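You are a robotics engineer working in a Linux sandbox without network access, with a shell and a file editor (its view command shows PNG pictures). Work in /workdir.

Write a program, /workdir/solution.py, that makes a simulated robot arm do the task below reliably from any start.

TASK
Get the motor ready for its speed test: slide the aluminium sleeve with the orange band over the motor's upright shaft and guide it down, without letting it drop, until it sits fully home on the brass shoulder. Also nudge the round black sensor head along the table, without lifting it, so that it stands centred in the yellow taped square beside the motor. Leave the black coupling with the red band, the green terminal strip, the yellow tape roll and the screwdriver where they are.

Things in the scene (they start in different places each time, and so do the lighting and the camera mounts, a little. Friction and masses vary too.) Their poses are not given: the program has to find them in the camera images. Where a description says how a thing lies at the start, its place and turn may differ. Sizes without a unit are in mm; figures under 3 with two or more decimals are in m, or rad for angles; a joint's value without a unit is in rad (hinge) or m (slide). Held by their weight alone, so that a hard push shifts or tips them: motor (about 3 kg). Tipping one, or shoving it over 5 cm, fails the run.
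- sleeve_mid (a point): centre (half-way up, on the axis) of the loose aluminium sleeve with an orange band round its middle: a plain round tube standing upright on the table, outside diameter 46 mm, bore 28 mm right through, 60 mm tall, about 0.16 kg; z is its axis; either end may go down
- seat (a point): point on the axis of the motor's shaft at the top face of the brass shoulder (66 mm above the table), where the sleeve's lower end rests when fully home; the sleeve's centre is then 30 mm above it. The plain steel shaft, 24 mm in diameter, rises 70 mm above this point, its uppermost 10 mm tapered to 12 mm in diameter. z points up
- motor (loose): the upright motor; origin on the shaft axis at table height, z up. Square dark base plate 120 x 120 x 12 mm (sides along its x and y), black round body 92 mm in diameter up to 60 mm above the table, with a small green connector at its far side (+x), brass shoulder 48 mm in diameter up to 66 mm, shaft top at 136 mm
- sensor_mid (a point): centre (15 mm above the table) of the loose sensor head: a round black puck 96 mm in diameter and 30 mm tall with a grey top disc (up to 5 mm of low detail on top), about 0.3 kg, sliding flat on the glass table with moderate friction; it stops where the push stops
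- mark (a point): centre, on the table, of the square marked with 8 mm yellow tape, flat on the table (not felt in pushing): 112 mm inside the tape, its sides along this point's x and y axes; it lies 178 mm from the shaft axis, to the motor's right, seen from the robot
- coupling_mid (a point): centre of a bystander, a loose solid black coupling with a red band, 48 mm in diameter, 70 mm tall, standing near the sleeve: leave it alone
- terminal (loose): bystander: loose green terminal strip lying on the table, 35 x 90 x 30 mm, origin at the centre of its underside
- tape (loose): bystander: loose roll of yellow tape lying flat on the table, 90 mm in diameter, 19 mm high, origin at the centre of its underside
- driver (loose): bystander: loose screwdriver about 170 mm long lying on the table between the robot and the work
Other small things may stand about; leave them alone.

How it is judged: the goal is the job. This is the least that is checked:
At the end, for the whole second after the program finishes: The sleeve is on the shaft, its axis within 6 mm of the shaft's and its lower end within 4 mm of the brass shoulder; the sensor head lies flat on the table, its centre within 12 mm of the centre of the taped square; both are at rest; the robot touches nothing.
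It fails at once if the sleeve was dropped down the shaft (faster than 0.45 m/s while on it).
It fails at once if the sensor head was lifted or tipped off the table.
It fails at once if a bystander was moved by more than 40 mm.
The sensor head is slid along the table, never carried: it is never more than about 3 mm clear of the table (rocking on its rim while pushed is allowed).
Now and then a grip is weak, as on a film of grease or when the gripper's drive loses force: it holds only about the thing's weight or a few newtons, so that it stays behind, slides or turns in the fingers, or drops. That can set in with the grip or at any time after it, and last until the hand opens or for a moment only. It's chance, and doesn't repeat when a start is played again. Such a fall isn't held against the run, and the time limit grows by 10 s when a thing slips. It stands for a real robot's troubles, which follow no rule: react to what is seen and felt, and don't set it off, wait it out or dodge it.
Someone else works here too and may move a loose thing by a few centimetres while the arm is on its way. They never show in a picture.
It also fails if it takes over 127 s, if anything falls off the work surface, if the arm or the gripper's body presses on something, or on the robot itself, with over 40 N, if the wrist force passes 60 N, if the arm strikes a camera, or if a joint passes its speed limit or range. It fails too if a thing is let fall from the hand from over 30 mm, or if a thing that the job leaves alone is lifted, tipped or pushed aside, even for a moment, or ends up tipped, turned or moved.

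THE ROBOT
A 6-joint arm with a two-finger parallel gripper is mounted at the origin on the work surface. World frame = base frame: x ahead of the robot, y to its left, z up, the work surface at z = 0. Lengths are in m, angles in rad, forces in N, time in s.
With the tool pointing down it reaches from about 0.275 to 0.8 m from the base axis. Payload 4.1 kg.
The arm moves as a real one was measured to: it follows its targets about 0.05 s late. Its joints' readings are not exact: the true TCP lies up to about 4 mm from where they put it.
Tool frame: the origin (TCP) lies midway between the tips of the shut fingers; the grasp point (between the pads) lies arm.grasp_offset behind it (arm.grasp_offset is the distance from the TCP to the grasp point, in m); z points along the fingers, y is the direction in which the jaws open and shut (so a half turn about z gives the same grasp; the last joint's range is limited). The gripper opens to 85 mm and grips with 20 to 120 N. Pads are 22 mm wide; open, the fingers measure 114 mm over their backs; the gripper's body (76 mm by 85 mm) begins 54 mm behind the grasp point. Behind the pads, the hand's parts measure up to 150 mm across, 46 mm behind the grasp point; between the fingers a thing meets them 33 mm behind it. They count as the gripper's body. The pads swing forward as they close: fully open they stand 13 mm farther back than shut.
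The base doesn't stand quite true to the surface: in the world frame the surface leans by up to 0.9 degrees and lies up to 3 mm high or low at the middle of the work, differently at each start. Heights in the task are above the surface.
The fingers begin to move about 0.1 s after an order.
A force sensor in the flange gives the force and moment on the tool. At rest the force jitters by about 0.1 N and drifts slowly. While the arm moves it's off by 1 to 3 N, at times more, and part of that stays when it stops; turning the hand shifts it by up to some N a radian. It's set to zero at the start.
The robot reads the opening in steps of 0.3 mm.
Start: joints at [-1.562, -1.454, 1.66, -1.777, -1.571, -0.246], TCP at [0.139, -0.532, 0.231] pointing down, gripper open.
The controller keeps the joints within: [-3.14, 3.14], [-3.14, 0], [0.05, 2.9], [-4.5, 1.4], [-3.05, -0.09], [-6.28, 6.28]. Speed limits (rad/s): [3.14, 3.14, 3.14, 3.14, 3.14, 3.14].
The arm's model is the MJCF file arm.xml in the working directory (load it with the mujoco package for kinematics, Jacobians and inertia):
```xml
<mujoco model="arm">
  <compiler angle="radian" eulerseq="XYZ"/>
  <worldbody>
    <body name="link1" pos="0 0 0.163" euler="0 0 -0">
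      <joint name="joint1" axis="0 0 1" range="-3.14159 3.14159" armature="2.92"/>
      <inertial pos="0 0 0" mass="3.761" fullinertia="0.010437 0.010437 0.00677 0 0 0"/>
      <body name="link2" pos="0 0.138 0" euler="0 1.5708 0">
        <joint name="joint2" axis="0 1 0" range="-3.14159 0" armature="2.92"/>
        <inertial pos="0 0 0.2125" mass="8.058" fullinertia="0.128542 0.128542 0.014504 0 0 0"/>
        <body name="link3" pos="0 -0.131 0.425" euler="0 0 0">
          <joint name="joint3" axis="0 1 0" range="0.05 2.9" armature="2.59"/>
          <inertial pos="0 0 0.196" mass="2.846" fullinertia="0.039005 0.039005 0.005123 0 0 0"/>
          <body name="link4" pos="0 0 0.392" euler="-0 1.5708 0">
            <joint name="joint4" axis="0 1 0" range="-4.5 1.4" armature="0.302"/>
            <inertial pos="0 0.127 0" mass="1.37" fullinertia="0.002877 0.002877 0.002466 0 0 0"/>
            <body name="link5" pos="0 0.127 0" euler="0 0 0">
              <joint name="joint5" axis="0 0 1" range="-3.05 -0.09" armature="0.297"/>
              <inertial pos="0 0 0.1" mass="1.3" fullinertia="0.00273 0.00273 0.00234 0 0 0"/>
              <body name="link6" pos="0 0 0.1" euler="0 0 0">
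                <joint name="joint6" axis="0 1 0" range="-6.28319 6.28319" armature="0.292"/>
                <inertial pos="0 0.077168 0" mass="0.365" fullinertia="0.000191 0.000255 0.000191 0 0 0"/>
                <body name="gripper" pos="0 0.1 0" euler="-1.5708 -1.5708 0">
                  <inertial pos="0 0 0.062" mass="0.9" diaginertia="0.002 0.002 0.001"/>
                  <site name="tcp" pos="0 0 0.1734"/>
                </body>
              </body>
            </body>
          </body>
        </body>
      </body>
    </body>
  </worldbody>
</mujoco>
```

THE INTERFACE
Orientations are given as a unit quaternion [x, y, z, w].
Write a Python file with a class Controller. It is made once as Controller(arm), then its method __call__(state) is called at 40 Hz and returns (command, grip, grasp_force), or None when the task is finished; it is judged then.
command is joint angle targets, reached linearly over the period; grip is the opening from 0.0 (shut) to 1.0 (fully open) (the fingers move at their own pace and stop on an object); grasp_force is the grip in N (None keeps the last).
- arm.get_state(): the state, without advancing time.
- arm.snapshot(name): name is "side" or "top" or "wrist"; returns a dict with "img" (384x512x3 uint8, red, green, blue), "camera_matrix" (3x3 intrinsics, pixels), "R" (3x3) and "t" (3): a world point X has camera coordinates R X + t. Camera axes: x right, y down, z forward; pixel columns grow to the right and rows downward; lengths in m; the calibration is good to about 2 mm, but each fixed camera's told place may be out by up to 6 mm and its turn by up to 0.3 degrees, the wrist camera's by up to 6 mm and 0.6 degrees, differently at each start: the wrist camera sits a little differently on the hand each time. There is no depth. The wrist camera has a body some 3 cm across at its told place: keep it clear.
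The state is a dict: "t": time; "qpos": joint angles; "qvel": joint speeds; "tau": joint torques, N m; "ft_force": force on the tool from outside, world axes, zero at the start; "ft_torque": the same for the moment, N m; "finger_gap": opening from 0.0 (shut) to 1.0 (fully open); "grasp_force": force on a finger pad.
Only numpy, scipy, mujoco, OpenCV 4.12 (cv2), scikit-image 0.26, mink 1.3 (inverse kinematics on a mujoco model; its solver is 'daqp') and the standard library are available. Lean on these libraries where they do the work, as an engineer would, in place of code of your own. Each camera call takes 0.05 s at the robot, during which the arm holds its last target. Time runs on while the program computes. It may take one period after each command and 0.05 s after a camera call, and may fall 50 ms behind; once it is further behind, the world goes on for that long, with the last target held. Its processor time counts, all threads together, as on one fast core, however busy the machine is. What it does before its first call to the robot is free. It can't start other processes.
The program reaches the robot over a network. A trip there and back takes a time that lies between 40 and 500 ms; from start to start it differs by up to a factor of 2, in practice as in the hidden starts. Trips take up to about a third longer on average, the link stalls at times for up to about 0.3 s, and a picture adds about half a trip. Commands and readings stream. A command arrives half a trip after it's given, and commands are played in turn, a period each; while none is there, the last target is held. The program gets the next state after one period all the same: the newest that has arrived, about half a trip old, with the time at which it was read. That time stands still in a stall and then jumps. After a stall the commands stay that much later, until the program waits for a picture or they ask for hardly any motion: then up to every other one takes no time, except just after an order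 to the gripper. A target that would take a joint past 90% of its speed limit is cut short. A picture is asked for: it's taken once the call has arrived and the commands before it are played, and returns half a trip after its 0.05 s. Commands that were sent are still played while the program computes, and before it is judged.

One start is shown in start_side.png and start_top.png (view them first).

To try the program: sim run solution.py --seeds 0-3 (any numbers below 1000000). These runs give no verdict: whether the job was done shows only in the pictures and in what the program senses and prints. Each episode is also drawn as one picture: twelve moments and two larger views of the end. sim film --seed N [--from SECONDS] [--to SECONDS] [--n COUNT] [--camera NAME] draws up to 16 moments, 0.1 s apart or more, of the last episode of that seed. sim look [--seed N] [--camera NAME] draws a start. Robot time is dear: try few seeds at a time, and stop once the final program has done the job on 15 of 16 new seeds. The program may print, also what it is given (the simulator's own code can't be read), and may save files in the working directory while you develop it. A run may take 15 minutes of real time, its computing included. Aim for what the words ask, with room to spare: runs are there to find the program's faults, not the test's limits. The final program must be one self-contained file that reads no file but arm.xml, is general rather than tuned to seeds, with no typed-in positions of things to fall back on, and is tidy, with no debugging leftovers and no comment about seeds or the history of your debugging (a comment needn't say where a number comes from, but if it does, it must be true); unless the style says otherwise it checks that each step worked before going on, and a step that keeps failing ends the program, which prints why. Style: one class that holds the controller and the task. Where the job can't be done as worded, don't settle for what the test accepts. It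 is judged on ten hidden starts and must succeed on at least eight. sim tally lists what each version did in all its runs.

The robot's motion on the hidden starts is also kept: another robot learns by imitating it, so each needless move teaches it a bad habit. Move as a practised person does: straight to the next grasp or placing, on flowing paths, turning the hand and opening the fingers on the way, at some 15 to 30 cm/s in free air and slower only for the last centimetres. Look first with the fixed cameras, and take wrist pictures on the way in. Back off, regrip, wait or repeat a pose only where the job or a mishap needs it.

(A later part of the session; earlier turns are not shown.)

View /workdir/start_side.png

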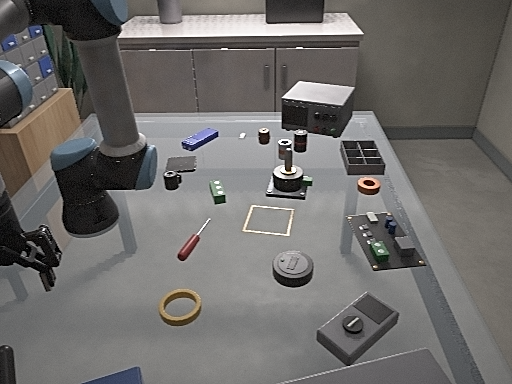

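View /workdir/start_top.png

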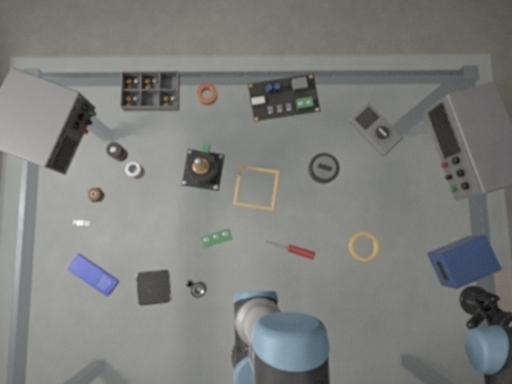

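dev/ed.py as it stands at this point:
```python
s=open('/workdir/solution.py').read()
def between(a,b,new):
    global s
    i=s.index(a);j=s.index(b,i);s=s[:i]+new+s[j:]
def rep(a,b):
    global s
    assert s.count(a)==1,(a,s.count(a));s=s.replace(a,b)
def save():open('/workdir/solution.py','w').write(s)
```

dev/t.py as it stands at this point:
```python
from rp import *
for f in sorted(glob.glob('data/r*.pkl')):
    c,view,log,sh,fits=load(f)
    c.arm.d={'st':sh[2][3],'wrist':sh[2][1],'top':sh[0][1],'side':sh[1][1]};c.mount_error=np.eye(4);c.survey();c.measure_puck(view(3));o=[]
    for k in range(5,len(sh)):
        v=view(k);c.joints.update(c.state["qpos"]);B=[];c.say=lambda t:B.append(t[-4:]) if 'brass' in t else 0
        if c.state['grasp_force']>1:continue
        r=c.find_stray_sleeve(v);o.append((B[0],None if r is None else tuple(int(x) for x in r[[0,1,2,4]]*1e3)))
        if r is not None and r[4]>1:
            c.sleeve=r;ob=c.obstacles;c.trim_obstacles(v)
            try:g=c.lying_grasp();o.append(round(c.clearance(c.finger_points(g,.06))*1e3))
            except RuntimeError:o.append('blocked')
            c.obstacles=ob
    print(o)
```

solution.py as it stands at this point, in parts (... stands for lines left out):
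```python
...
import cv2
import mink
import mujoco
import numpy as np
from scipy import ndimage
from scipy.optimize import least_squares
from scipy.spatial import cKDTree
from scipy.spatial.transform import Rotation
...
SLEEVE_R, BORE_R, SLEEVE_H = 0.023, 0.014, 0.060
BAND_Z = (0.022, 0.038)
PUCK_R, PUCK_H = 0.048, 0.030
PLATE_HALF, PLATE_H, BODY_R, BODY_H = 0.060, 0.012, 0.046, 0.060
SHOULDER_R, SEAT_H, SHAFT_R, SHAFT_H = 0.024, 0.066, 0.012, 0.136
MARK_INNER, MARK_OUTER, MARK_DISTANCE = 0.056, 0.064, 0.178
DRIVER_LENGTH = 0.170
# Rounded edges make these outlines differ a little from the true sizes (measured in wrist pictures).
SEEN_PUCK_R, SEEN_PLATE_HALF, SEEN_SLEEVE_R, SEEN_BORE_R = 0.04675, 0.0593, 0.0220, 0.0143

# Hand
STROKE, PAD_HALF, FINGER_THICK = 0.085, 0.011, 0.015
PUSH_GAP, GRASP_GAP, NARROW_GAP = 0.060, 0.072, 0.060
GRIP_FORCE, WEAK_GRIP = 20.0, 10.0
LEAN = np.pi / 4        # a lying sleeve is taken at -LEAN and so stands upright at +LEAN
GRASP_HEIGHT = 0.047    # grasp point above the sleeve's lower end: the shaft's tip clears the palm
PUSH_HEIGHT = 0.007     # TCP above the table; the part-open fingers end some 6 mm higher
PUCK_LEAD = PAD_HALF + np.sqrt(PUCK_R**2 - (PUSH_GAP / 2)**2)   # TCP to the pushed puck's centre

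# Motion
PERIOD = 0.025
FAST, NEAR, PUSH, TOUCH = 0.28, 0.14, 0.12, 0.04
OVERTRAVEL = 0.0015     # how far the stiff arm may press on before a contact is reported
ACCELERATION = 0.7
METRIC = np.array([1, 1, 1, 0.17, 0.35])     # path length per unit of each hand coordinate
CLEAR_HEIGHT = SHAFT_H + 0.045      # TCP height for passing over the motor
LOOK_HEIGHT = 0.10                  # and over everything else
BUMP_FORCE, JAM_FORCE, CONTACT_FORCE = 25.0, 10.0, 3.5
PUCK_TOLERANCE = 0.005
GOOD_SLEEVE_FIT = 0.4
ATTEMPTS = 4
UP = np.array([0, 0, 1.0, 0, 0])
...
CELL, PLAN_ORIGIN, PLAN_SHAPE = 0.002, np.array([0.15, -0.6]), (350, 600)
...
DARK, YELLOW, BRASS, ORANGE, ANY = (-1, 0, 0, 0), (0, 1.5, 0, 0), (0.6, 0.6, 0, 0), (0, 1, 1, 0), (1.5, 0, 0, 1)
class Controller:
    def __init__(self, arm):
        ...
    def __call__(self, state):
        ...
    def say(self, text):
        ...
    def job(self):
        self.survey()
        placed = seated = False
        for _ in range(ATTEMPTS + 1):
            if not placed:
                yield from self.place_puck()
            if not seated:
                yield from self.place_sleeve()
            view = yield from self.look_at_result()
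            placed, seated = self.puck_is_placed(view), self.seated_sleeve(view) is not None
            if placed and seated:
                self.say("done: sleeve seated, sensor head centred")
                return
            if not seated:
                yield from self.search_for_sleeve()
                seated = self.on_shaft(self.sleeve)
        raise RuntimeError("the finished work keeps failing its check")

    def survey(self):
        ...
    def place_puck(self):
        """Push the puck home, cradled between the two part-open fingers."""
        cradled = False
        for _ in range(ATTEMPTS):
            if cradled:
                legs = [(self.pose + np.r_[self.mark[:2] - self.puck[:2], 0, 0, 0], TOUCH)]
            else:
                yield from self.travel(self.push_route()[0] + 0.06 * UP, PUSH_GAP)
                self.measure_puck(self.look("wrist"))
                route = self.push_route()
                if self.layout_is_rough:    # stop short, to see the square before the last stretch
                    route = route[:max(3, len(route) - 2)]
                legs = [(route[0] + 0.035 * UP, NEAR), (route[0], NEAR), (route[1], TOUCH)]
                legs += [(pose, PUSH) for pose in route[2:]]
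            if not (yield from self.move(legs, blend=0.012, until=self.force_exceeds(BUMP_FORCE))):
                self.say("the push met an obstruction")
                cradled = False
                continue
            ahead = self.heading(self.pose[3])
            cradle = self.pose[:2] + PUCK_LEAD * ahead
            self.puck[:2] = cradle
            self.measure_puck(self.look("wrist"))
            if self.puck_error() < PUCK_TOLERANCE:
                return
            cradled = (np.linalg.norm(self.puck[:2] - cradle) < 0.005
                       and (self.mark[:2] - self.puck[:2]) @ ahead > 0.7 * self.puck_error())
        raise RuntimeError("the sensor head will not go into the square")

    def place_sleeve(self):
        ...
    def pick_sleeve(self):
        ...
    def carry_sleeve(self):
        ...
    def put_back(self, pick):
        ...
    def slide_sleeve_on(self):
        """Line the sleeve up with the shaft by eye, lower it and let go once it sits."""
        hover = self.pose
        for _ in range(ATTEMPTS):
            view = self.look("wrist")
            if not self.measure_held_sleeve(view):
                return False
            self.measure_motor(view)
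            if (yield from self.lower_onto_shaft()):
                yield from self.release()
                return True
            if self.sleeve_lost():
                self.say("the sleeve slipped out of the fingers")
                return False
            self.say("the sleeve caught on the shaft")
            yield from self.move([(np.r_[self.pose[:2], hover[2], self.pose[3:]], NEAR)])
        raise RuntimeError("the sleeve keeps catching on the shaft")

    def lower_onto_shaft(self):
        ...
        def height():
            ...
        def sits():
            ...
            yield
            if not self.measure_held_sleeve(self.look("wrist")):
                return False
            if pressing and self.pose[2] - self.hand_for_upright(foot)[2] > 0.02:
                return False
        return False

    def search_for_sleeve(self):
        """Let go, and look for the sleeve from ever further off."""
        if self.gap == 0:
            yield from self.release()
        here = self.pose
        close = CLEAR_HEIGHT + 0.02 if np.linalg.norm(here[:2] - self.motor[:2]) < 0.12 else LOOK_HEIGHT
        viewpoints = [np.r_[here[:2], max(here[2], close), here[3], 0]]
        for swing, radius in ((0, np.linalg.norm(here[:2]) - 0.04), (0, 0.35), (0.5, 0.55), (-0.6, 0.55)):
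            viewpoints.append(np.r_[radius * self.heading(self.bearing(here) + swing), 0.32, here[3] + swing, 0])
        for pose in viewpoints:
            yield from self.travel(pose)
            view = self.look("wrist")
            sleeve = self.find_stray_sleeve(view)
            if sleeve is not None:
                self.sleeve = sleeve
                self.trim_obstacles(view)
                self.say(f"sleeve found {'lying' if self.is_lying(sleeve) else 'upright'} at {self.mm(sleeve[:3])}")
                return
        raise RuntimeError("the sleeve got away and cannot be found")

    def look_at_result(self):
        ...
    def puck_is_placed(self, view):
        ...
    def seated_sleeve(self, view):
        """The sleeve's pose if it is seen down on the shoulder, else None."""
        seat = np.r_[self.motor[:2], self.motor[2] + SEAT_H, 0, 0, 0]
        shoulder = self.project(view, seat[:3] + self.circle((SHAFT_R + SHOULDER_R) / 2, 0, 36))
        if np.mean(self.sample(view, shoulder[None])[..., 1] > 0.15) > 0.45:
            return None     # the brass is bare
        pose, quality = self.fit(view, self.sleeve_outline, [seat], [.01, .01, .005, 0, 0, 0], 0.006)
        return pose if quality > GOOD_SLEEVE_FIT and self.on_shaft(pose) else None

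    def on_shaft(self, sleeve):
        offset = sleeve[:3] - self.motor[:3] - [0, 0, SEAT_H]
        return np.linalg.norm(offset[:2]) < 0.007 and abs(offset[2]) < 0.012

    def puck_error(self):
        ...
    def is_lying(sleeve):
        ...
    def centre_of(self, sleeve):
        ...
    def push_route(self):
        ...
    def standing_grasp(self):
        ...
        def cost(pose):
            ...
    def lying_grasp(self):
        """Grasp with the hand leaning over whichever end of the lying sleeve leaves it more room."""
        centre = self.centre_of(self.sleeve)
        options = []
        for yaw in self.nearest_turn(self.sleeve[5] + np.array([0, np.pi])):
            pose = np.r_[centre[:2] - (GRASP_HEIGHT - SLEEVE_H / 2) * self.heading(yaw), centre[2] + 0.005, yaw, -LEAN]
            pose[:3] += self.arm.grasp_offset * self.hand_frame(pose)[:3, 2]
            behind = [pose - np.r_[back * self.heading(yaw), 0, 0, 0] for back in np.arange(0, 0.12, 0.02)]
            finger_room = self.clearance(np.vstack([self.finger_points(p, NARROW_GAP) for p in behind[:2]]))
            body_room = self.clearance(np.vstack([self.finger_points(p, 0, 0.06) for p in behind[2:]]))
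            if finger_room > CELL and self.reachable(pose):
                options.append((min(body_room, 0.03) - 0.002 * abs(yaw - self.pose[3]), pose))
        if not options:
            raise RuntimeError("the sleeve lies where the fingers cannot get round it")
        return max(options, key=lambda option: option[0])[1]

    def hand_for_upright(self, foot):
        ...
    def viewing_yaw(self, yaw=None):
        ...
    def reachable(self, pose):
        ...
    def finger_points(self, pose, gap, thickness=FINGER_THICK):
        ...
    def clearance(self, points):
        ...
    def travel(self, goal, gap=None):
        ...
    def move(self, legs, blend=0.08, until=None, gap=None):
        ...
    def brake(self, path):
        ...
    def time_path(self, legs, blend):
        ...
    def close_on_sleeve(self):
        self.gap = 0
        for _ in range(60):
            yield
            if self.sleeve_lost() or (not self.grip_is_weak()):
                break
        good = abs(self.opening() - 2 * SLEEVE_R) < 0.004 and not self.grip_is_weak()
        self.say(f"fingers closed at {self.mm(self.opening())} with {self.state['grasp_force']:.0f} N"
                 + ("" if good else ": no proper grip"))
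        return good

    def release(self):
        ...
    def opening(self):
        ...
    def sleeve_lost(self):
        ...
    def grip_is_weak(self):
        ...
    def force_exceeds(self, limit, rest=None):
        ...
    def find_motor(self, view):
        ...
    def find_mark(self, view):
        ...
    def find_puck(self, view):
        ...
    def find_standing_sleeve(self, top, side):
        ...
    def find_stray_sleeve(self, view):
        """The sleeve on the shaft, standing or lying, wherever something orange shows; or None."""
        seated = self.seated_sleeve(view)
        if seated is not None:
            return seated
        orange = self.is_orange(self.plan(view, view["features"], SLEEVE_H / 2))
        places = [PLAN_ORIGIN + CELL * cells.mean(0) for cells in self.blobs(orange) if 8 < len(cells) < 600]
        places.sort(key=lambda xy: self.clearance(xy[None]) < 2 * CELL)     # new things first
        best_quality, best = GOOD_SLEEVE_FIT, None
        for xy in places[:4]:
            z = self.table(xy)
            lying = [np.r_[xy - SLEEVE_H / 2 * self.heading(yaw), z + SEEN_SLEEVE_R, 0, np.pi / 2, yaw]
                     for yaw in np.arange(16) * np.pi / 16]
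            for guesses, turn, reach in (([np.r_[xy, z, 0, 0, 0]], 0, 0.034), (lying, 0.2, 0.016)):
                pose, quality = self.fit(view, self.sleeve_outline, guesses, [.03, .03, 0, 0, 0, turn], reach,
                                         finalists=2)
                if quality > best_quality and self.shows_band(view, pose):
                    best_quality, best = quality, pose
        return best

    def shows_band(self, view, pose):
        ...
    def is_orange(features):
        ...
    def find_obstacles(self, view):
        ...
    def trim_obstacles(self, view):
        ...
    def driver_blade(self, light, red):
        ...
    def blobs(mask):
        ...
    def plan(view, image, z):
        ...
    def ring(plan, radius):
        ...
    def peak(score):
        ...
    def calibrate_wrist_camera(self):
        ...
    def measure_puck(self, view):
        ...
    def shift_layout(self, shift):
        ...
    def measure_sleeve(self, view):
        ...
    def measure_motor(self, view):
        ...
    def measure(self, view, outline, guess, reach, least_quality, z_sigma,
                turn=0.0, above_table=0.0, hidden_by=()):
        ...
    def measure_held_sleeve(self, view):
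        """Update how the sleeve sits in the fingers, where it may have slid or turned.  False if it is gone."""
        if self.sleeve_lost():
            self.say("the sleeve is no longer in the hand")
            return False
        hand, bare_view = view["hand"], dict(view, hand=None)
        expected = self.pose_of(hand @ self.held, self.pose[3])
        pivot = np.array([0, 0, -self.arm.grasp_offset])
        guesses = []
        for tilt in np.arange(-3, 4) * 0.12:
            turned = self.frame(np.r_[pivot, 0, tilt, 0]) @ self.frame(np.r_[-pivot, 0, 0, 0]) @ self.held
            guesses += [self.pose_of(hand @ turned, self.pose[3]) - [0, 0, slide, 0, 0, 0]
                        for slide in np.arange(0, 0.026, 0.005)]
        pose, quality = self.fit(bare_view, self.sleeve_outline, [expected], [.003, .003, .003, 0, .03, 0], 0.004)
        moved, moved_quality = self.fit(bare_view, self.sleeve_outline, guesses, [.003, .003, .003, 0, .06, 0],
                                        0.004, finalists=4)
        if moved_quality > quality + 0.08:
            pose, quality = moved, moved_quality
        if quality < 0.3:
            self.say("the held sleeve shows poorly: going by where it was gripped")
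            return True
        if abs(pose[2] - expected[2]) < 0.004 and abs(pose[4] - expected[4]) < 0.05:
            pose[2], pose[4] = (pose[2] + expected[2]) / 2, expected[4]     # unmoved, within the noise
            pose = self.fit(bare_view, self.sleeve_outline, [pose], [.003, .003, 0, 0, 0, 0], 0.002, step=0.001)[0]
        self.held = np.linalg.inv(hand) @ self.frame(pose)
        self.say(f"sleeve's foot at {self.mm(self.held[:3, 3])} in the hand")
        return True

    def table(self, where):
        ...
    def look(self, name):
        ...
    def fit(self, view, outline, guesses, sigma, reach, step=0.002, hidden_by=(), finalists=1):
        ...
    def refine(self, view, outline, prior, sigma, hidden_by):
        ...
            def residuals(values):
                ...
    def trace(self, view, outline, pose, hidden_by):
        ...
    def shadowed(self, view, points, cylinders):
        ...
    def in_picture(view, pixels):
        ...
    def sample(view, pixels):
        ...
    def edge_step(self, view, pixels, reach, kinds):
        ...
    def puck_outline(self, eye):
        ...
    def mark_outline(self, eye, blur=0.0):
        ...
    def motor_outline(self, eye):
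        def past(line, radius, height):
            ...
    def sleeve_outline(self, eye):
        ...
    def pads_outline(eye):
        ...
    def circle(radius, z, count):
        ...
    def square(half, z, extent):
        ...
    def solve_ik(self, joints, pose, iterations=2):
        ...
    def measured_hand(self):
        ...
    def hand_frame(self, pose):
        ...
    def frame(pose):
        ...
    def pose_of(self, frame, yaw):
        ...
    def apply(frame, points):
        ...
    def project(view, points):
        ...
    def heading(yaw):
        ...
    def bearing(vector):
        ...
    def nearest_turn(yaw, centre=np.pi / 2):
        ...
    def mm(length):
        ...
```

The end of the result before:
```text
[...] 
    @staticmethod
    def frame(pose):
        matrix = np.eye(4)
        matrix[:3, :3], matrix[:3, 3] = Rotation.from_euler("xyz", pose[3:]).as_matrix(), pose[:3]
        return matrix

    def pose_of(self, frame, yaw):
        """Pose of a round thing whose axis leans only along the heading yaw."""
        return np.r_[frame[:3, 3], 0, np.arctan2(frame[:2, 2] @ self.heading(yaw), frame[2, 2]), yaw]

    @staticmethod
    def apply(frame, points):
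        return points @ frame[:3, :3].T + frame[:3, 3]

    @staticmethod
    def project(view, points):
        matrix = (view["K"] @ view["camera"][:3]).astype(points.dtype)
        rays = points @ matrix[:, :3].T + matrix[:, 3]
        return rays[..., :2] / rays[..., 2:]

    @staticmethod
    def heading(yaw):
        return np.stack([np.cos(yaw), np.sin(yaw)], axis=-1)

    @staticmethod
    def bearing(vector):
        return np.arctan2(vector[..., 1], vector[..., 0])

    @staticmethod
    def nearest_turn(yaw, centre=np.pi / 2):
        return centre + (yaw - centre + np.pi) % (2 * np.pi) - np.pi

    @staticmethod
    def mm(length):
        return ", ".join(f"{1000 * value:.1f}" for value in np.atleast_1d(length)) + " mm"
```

```bash
cd /workdir/dev; python - <<'E'
from ed import *
between('''        for _ in range(ATTEMPTS):
            seat = self.hand_for_upright(foot)''',"    def search_for_sleeve(",'''        def must_stop():
            return sits() or jammed() or self.sleeve_lost() or self.grip_is_weak() != was_weak

        for _ in range(ATTEMPTS):
            seat, was_weak = self.hand_for_upright(foot), self.grip_is_weak()
            legs = [(seat + h * UP, speed) for h, speed in stages if seat[2] + h < self.pose[2]]
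            if (yield from self.move(legs, blend=0.004, until=must_stop)):
                self.say("the shoulder was not felt: the sleeve may have slid home in the fingers")
                return True
            at_contact = np.r_[self.pose[:2], self.measured_hand()[2, 3] - 0.0005, self.pose[3:]]
            if sits():
                self.say(f"shoulder felt {self.mm(height())} from the expected height")
                self.pose = at_contact      # take back the overtravel
                return True
            force = self.state["ft_force"] - rest
            self.say(f"stopped {self.mm(height())} above the seat: force {force.round(1)} N, "
                     f"{self.state['grasp_force']:.0f} N on the pad")
            sideways = np.linalg.norm(force[:2])
            pressing = jammed() and force[2] > 2 * sideways
            if pressing:
                yield from self.move([(at_contact, NEAR)])
            elif jammed():
                give = 0.0012 * force[:2] / sideways
                foot[:2] += give
                yield from self.move([(self.pose + np.r_[give, 0, 0, 0], TOUCH)])
            if not self.measure_held_sleeve(self.look("wrist")):
                return False
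            if pressing and self.pose[2] - self.hand_for_upright(foot)[2] > 0.02:
                return False
        return False

''')
rep('''[.01, .01, .005, 0, 0, 0], 0.006)
        return pose if quality > GOOD_SLEEVE_FIT and''','''[.01, .01, .005, 0, 0, 0], 0.008)
        return pose if quality > 0.3 and''')
rep("return np.linalg.norm(offset[:2]) < 0.007 and","return np.linalg.norm(offset[:2]) < 0.012 and")
rep('''        places.sort(key''','''        places = [xy for xy in places if np.linalg.norm(xy - self.motor[:2]) > PLATE_HALF]
        places.sort(key''')
rep("(not self.grip_is_weak()):","not self.grip_is_weak():")
rep("end some 6 mm higher","end a few mm higher")
rep('''                self.say("done: sleeve seated, sensor head centred")''','''                self.say("done: the sleeve is seen seated and the sensor head centred")''')
rep('''            pose = np.r_[centre[:2] - (GRASP_HEIGHT - SLEEVE_H / 2) * self.heading(yaw), centre[2] + 0.005, yaw, -LEAN]
''','''            spot = centre[:2] - (GRASP_HEIGHT - SLEEVE_H / 2) * self.heading(yaw)
            pose = np.r_[spot, centre[2] + 0.005, yaw, -LEAN]
''')
rep('''        if self.sleeve_lost():
                self.say("the sleeve slipped out of the fingers")
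                return False
''','''        if self.sleeve_lost():
                return False
''')
rep("GRIP_FORCE, WEAK_GRIP = 20.0, 10.0","GRIP_FORCE, WEAK_GRIP = 20.0, 10.0")
rep("FAST, NEAR, PUSH, TOUCH = 0.28, 0.14, 0.12, 0.04\n","FAST, NEAR, PUSH, TOUCH = 0.28, 0.14, 0.12, 0.04     # speeds\n")
save()
E
cd ..; sed -i 's/(B\[0\],None/(0,None/' dev/t.py; python dev/t.py | cut -c1-220 | tail -6; sim run solution.py --seeds 100-107
```

```text
[(0, (607, 342, 0, 0)), (0, (496, 107, 66, 0))]
[(0, (483, 376, 0, 0)), (0, (351, 301, 21, 1570)), 72, (0, (356, 302, 21, 1570)), 73, (0, (531, 69, 70, 0))]
[(0, (519, 349, 1, 0)), (0, (495, 368, 23, 1570)), 54, (0, (495, 368, 23, 1570)), 57, (0, (571, 146, 68, 0))]
[(0, (498, 459, 1, 0)), (0, (604, 313, 24, 1570)), 'blocked', (0, (601, 324, 23, 1570)), 'blocked', (0, None), (0, None), (0, (600, 325, 23, 1570)), 'blocked']
[(0, (399, 441, 0, 0)), (0, None), (0, None), (0, None), (0, None), (0, (380, 111, 22, 1570)), 44, (0, (381, 111, 22, 1570)), 46, (0, (557, 31, 67, 0))]
[(0, (549, 290, 0, 0)), (0, None), (0, (495, 238, 22, 1570)), 75, (0, (498, 242, 22, 1570)), 69, (0, (498, 242, 22, 1570)), 69, (0, (498, 242, 22, 1570)), 69, (0, (490, 45, 63, 0))]
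seed 100: ran (24.3 s, 0.61 s of it while the program computed)
  peaks (forces smoothed over 0.04 s; joint_speed as a share of its limit): {'wrist_N': 13.44, 'joint_speed': 0.47}
  printed:
      1.8 s  motor 560.5, 57.1 mm, square 492.0, -106.4 mm, sensor head 494.7, -296.8 mm, sleeve 554.0, 258.0 mm
      5.7 s  sensor head 2.7, -190.4 mm from the square's centre as last seen
      9.0 s  sensor head -1.0, 0.1 mm from the square's centre
     13.1 s  sleeve at 561.8, 265.8, -0.5 mm
     14.6 s  fingers closed at 44.3 mm with 21 N
     17.1 s  sleeve's foot at -0.8, -0.1, 28.9 mm in the hand
     17.1 s  motor at 566.1, 62.3, -0.0 mm
     20.9 s  shoulder felt -1.0 mm from the expected height
     22.7 s  sensor head -1.0, -0.3 mm from the square's centre
     22.7 s  done: the sleeve is seen seated and the sensor head centred
seed 101: ran (22.58 s, 0.67 s of it while the program computed)
  peaks (forces smoothed over 0.04 s; joint_speed as a share of its limit): {'wrist_N': 13.88, 'joint_speed': 0.34}
  printed:
      1.6 s  motor 607.4, 140.6 mm, square 586.3, -35.7 mm, sensor head 560.8, -223.5 mm, sleeve 658.0, 272.0 mm
      5.5 s  sensor head -25.5, -187.8 mm from the square's centre as last seen
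      8.8 s  sensor head -1.8, 0.6 mm from the square's centre
     12.2 s  sleeve at 662.2, 273.9, -0.1 mm
     13.7 s  fingers closed at 45.4 mm with 19 N
     15.9 s  sleeve's foot at -0.3, -0.3, 28.6 mm in the hand
     15.9 s  motor at 609.3, 138.2, 0.1 mm
     19.3 s  shoulder felt -0.4 mm from the expected height
     21.0 s  sensor head -1.3, 0.2 mm from the square's centre
     21.0 s  done: the sleeve is seen seated and the sensor head centred
seed 102: ran (26.27 s, 0.64 s of it while the program computed)
  peaks (forces smoothed over 0.04 s; joint_speed as a share of its limit): {'wrist_N': 19.1, 'joint_speed': 0.49}; upsets: ['sleeve was moved 26 mm at 13.5 s']
  printed:
      1.6 s  motor 492.7, 77.0 mm, square 445.7, -93.9 mm, sensor head 610.3, -322.5 mm, sleeve 468.0, 362.0 mm
      6.1 s  sensor head 164.6, -228.5 mm from the square's centre as last seen
     10.3 s  sensor head -0.4, -1.2 mm from the square's centre
     14.8 s  sleeve at 443.1, 367.9, -1.1 mm
     16.4 s  fingers closed at 45.7 mm with 21 N
     19.1 s  sleeve's foot at -0.4, -0.4, 27.6 mm in the hand
     19.1 s  motor at 489.9, 69.5, -1.8 mm
     22.9 s  shoulder felt -1.2 mm from the expected height
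     24.7 s  sensor head -0.2, -1.1 mm from the square's centre
     24.7 s  done: the sleeve is seen seated and the sensor head centred
seed 103: ran (24.73 s, 0.72 s of it while the program computed)
  peaks (forces smoothed over 0.04 s; joint_speed as a share of its limit): {'wrist_N': 15.29, 'joint_speed': 0.43}; upsets: ['sleeve was moved 18 mm at 11.6 s']
  printed:
      1.5 s  motor 496.3, 43.9 mm, square 498.2, -133.0 mm, sensor head 523.0, -286.3 mm, sleeve 326.0, 412.0 mm
      5.4 s  sensor head 24.8, -153.3 mm from the square's centre as last seen
      8.5 s  sensor head -0.2, -1.0 mm from the square's centre
     12.9 s  sleeve at 332.5, 382.4, -2.3 mm
     14.4 s  fingers closed at 46.0 mm with 20 N
     15.6 s  the grip gave way (24.4 N on the pad)
     16.2 s  sleeve's foot at 0.7, -0.1, 29.6 mm in the hand
     18.5 s  sleeve's foot at 0.3, -0.2, 30.4 mm in the hand
     18.5 s  motor at 497.7, 30.5, -1.7 mm
     21.5 s  shoulder felt 0.7 mm from the expected height
     23.2 s  sensor head 0.3, -1.1 mm from the square's centre
     23.2 s  done: the sleeve is seen seated and the sensor head centred
seed 104: ran (25.57 s, 0.61 s of it while the program computed)
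  peaks (forces smoothed over 0.04 s; joint_speed as a share of its limit): {'wrist_N': 10.41, 'joint_speed': 0.43}
  printed:
      1.8 s  motor 608.1, 258.2 mm, square 546.7, 92.5 mm, sensor head 405.5, -273.4 mm, sleeve 534.0, 408.0 mm
      5.4 s  sensor head -141.2, -365.9 mm from the square's centre as last seen
     10.6 s  sensor head -3.0, -1.2 mm from the square's centre
     14.2 s  sleeve at 544.7, 410.4, 1.9 mm
     15.8 s  fingers closed at 44.3 mm with 21 N
     18.1 s  sleeve's foot at -0.5, -0.5, 28.5 mm in the hand
     18.1 s  motor at 618.5, 253.6, 1.8 mm
     22.2 s  shoulder felt -1.8 mm from the expected height
     24.0 s  sensor head -2.9, -1.2 mm from the square's centre
     24.0 s  done: the sleeve is seen seated and the sensor head centred
seed 105: ran (24.52 s, 0.63 s of it while the program computed)
  peaks (forces smoothed over 0.04 s; joint_speed as a share of its limit): {'wrist_N': 15.79, 'joint_speed': 0.44}; upsets: ['sleeve was moved 29 mm at 12.7 s']
  printed:
      1.2 s  motor 630.0, 239.5 mm, square 600.4, 64.5 mm, sensor head 566.2, -335.6 mm, sleeve 494.0, 396.0 mm
      4.9 s  sensor head -34.1, -400.2 mm from the square's centre as last seen
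      9.8 s  sensor head 0.5, -0.4 mm from the square's centre
     13.6 s  sleeve at 512.6, 410.1, 1.8 mm
     15.6 s  fingers closed at 44.9 mm with 21 N
     17.8 s  sleeve's foot at -0.7, -0.2, 28.9 mm in the hand
     17.8 s  motor at 625.1, 229.2, 2.3 mm
     21.2 s  shoulder felt -1.6 mm from the expected height
     23.0 s  sensor head 0.7, -0.4 mm from the square's centre
     23.0 s  done: the sleeve is seen seated and the sensor head centred
seed 106: ran (23.86 s, 0.62 s of it while the program computed)
  peaks (forces smoothed over 0.04 s; joint_speed as a share of its limit): {'wrist_N': 19.17, 'joint_speed': 0.5}
  printed:
      1.4 s  motor 546.0, 58.1 mm, square 512.0, -116.1 mm, sensor head 638.5, -226.1 mm, sleeve 512.0, 306.0 mm
      6.1 s  sensor head 126.5, -109.9 mm from the square's centre as last seen
      9.0 s  sensor head 0.1, 0.2 mm from the square's centre
     13.3 s  sleeve at 514.8, 313.0, 1.7 mm
     14.7 s  fingers closed at 45.7 mm with 21 N
     17.1 s  sleeve's foot at -0.7, -0.1, 27.8 mm in the hand
     17.1 s  motor at 547.9, 59.9, 1.5 mm
     20.6 s  shoulder felt -1.1 mm from the expected height
     22.3 s  sensor head -0.8, 0.3 mm from the square's centre
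     22.3 s  done: the sleeve is seen seated and the sensor head centred
seed 107: ran (23.32 s, 0.63 s of it while the program computed)
  peaks (forces smoothed over 0.04 s; joint_speed as a share of its limit): {'wrist_N': 3.35, 'joint_speed': 0.43}
  printed:
      1.4 s  motor 549.8, 163.6 mm, square 540.9, -13.4 mm, sensor head 523.0, -383.5 mm, sleeve 512.0, 346.0 mm
      5.2 s  sensor head -17.9, -370.1 mm from the square's centre as last seen
      9.9 s  sensor head -1.6, 0.0 mm from the square's centre
     13.6 s  sleeve at 515.1, 356.9, -1.1 mm
     15.0 s  fingers closed at 44.9 mm with 22 N
     17.2 s  sleeve's foot at -0.7, -0.2, 28.8 mm in the hand
     17.2 s  motor at 553.4, 169.5, -0.5 mm
     20.2 s  shoulder felt 0.3 mm from the expected height
     21.8 s  sensor head -1.6, 0.2 mm from the square's centre
     21.8 s  done: the sleeve is seen seated and the sensor head centred
seed 100 drawn, picture: /workdir/pics/film_39_100.png
seed 101 drawn, picture: /workdir/pics/film_39_101.png
seed 102 drawn, picture: /workdir/pics/film_39_102.png
seed 103 drawn, picture: /workdir/pics/film_39_103.png
seed 104 drawn, picture: /workdir/pics/film_39_104.png
seed 105 drawn, picture: /workdir/pics/film_39_105.png
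seed 106 drawn, picture: /workdir/pics/film_39_106.png
seed 107 drawn, picture: /workdir/pics/film_39_107.png
8 run
```

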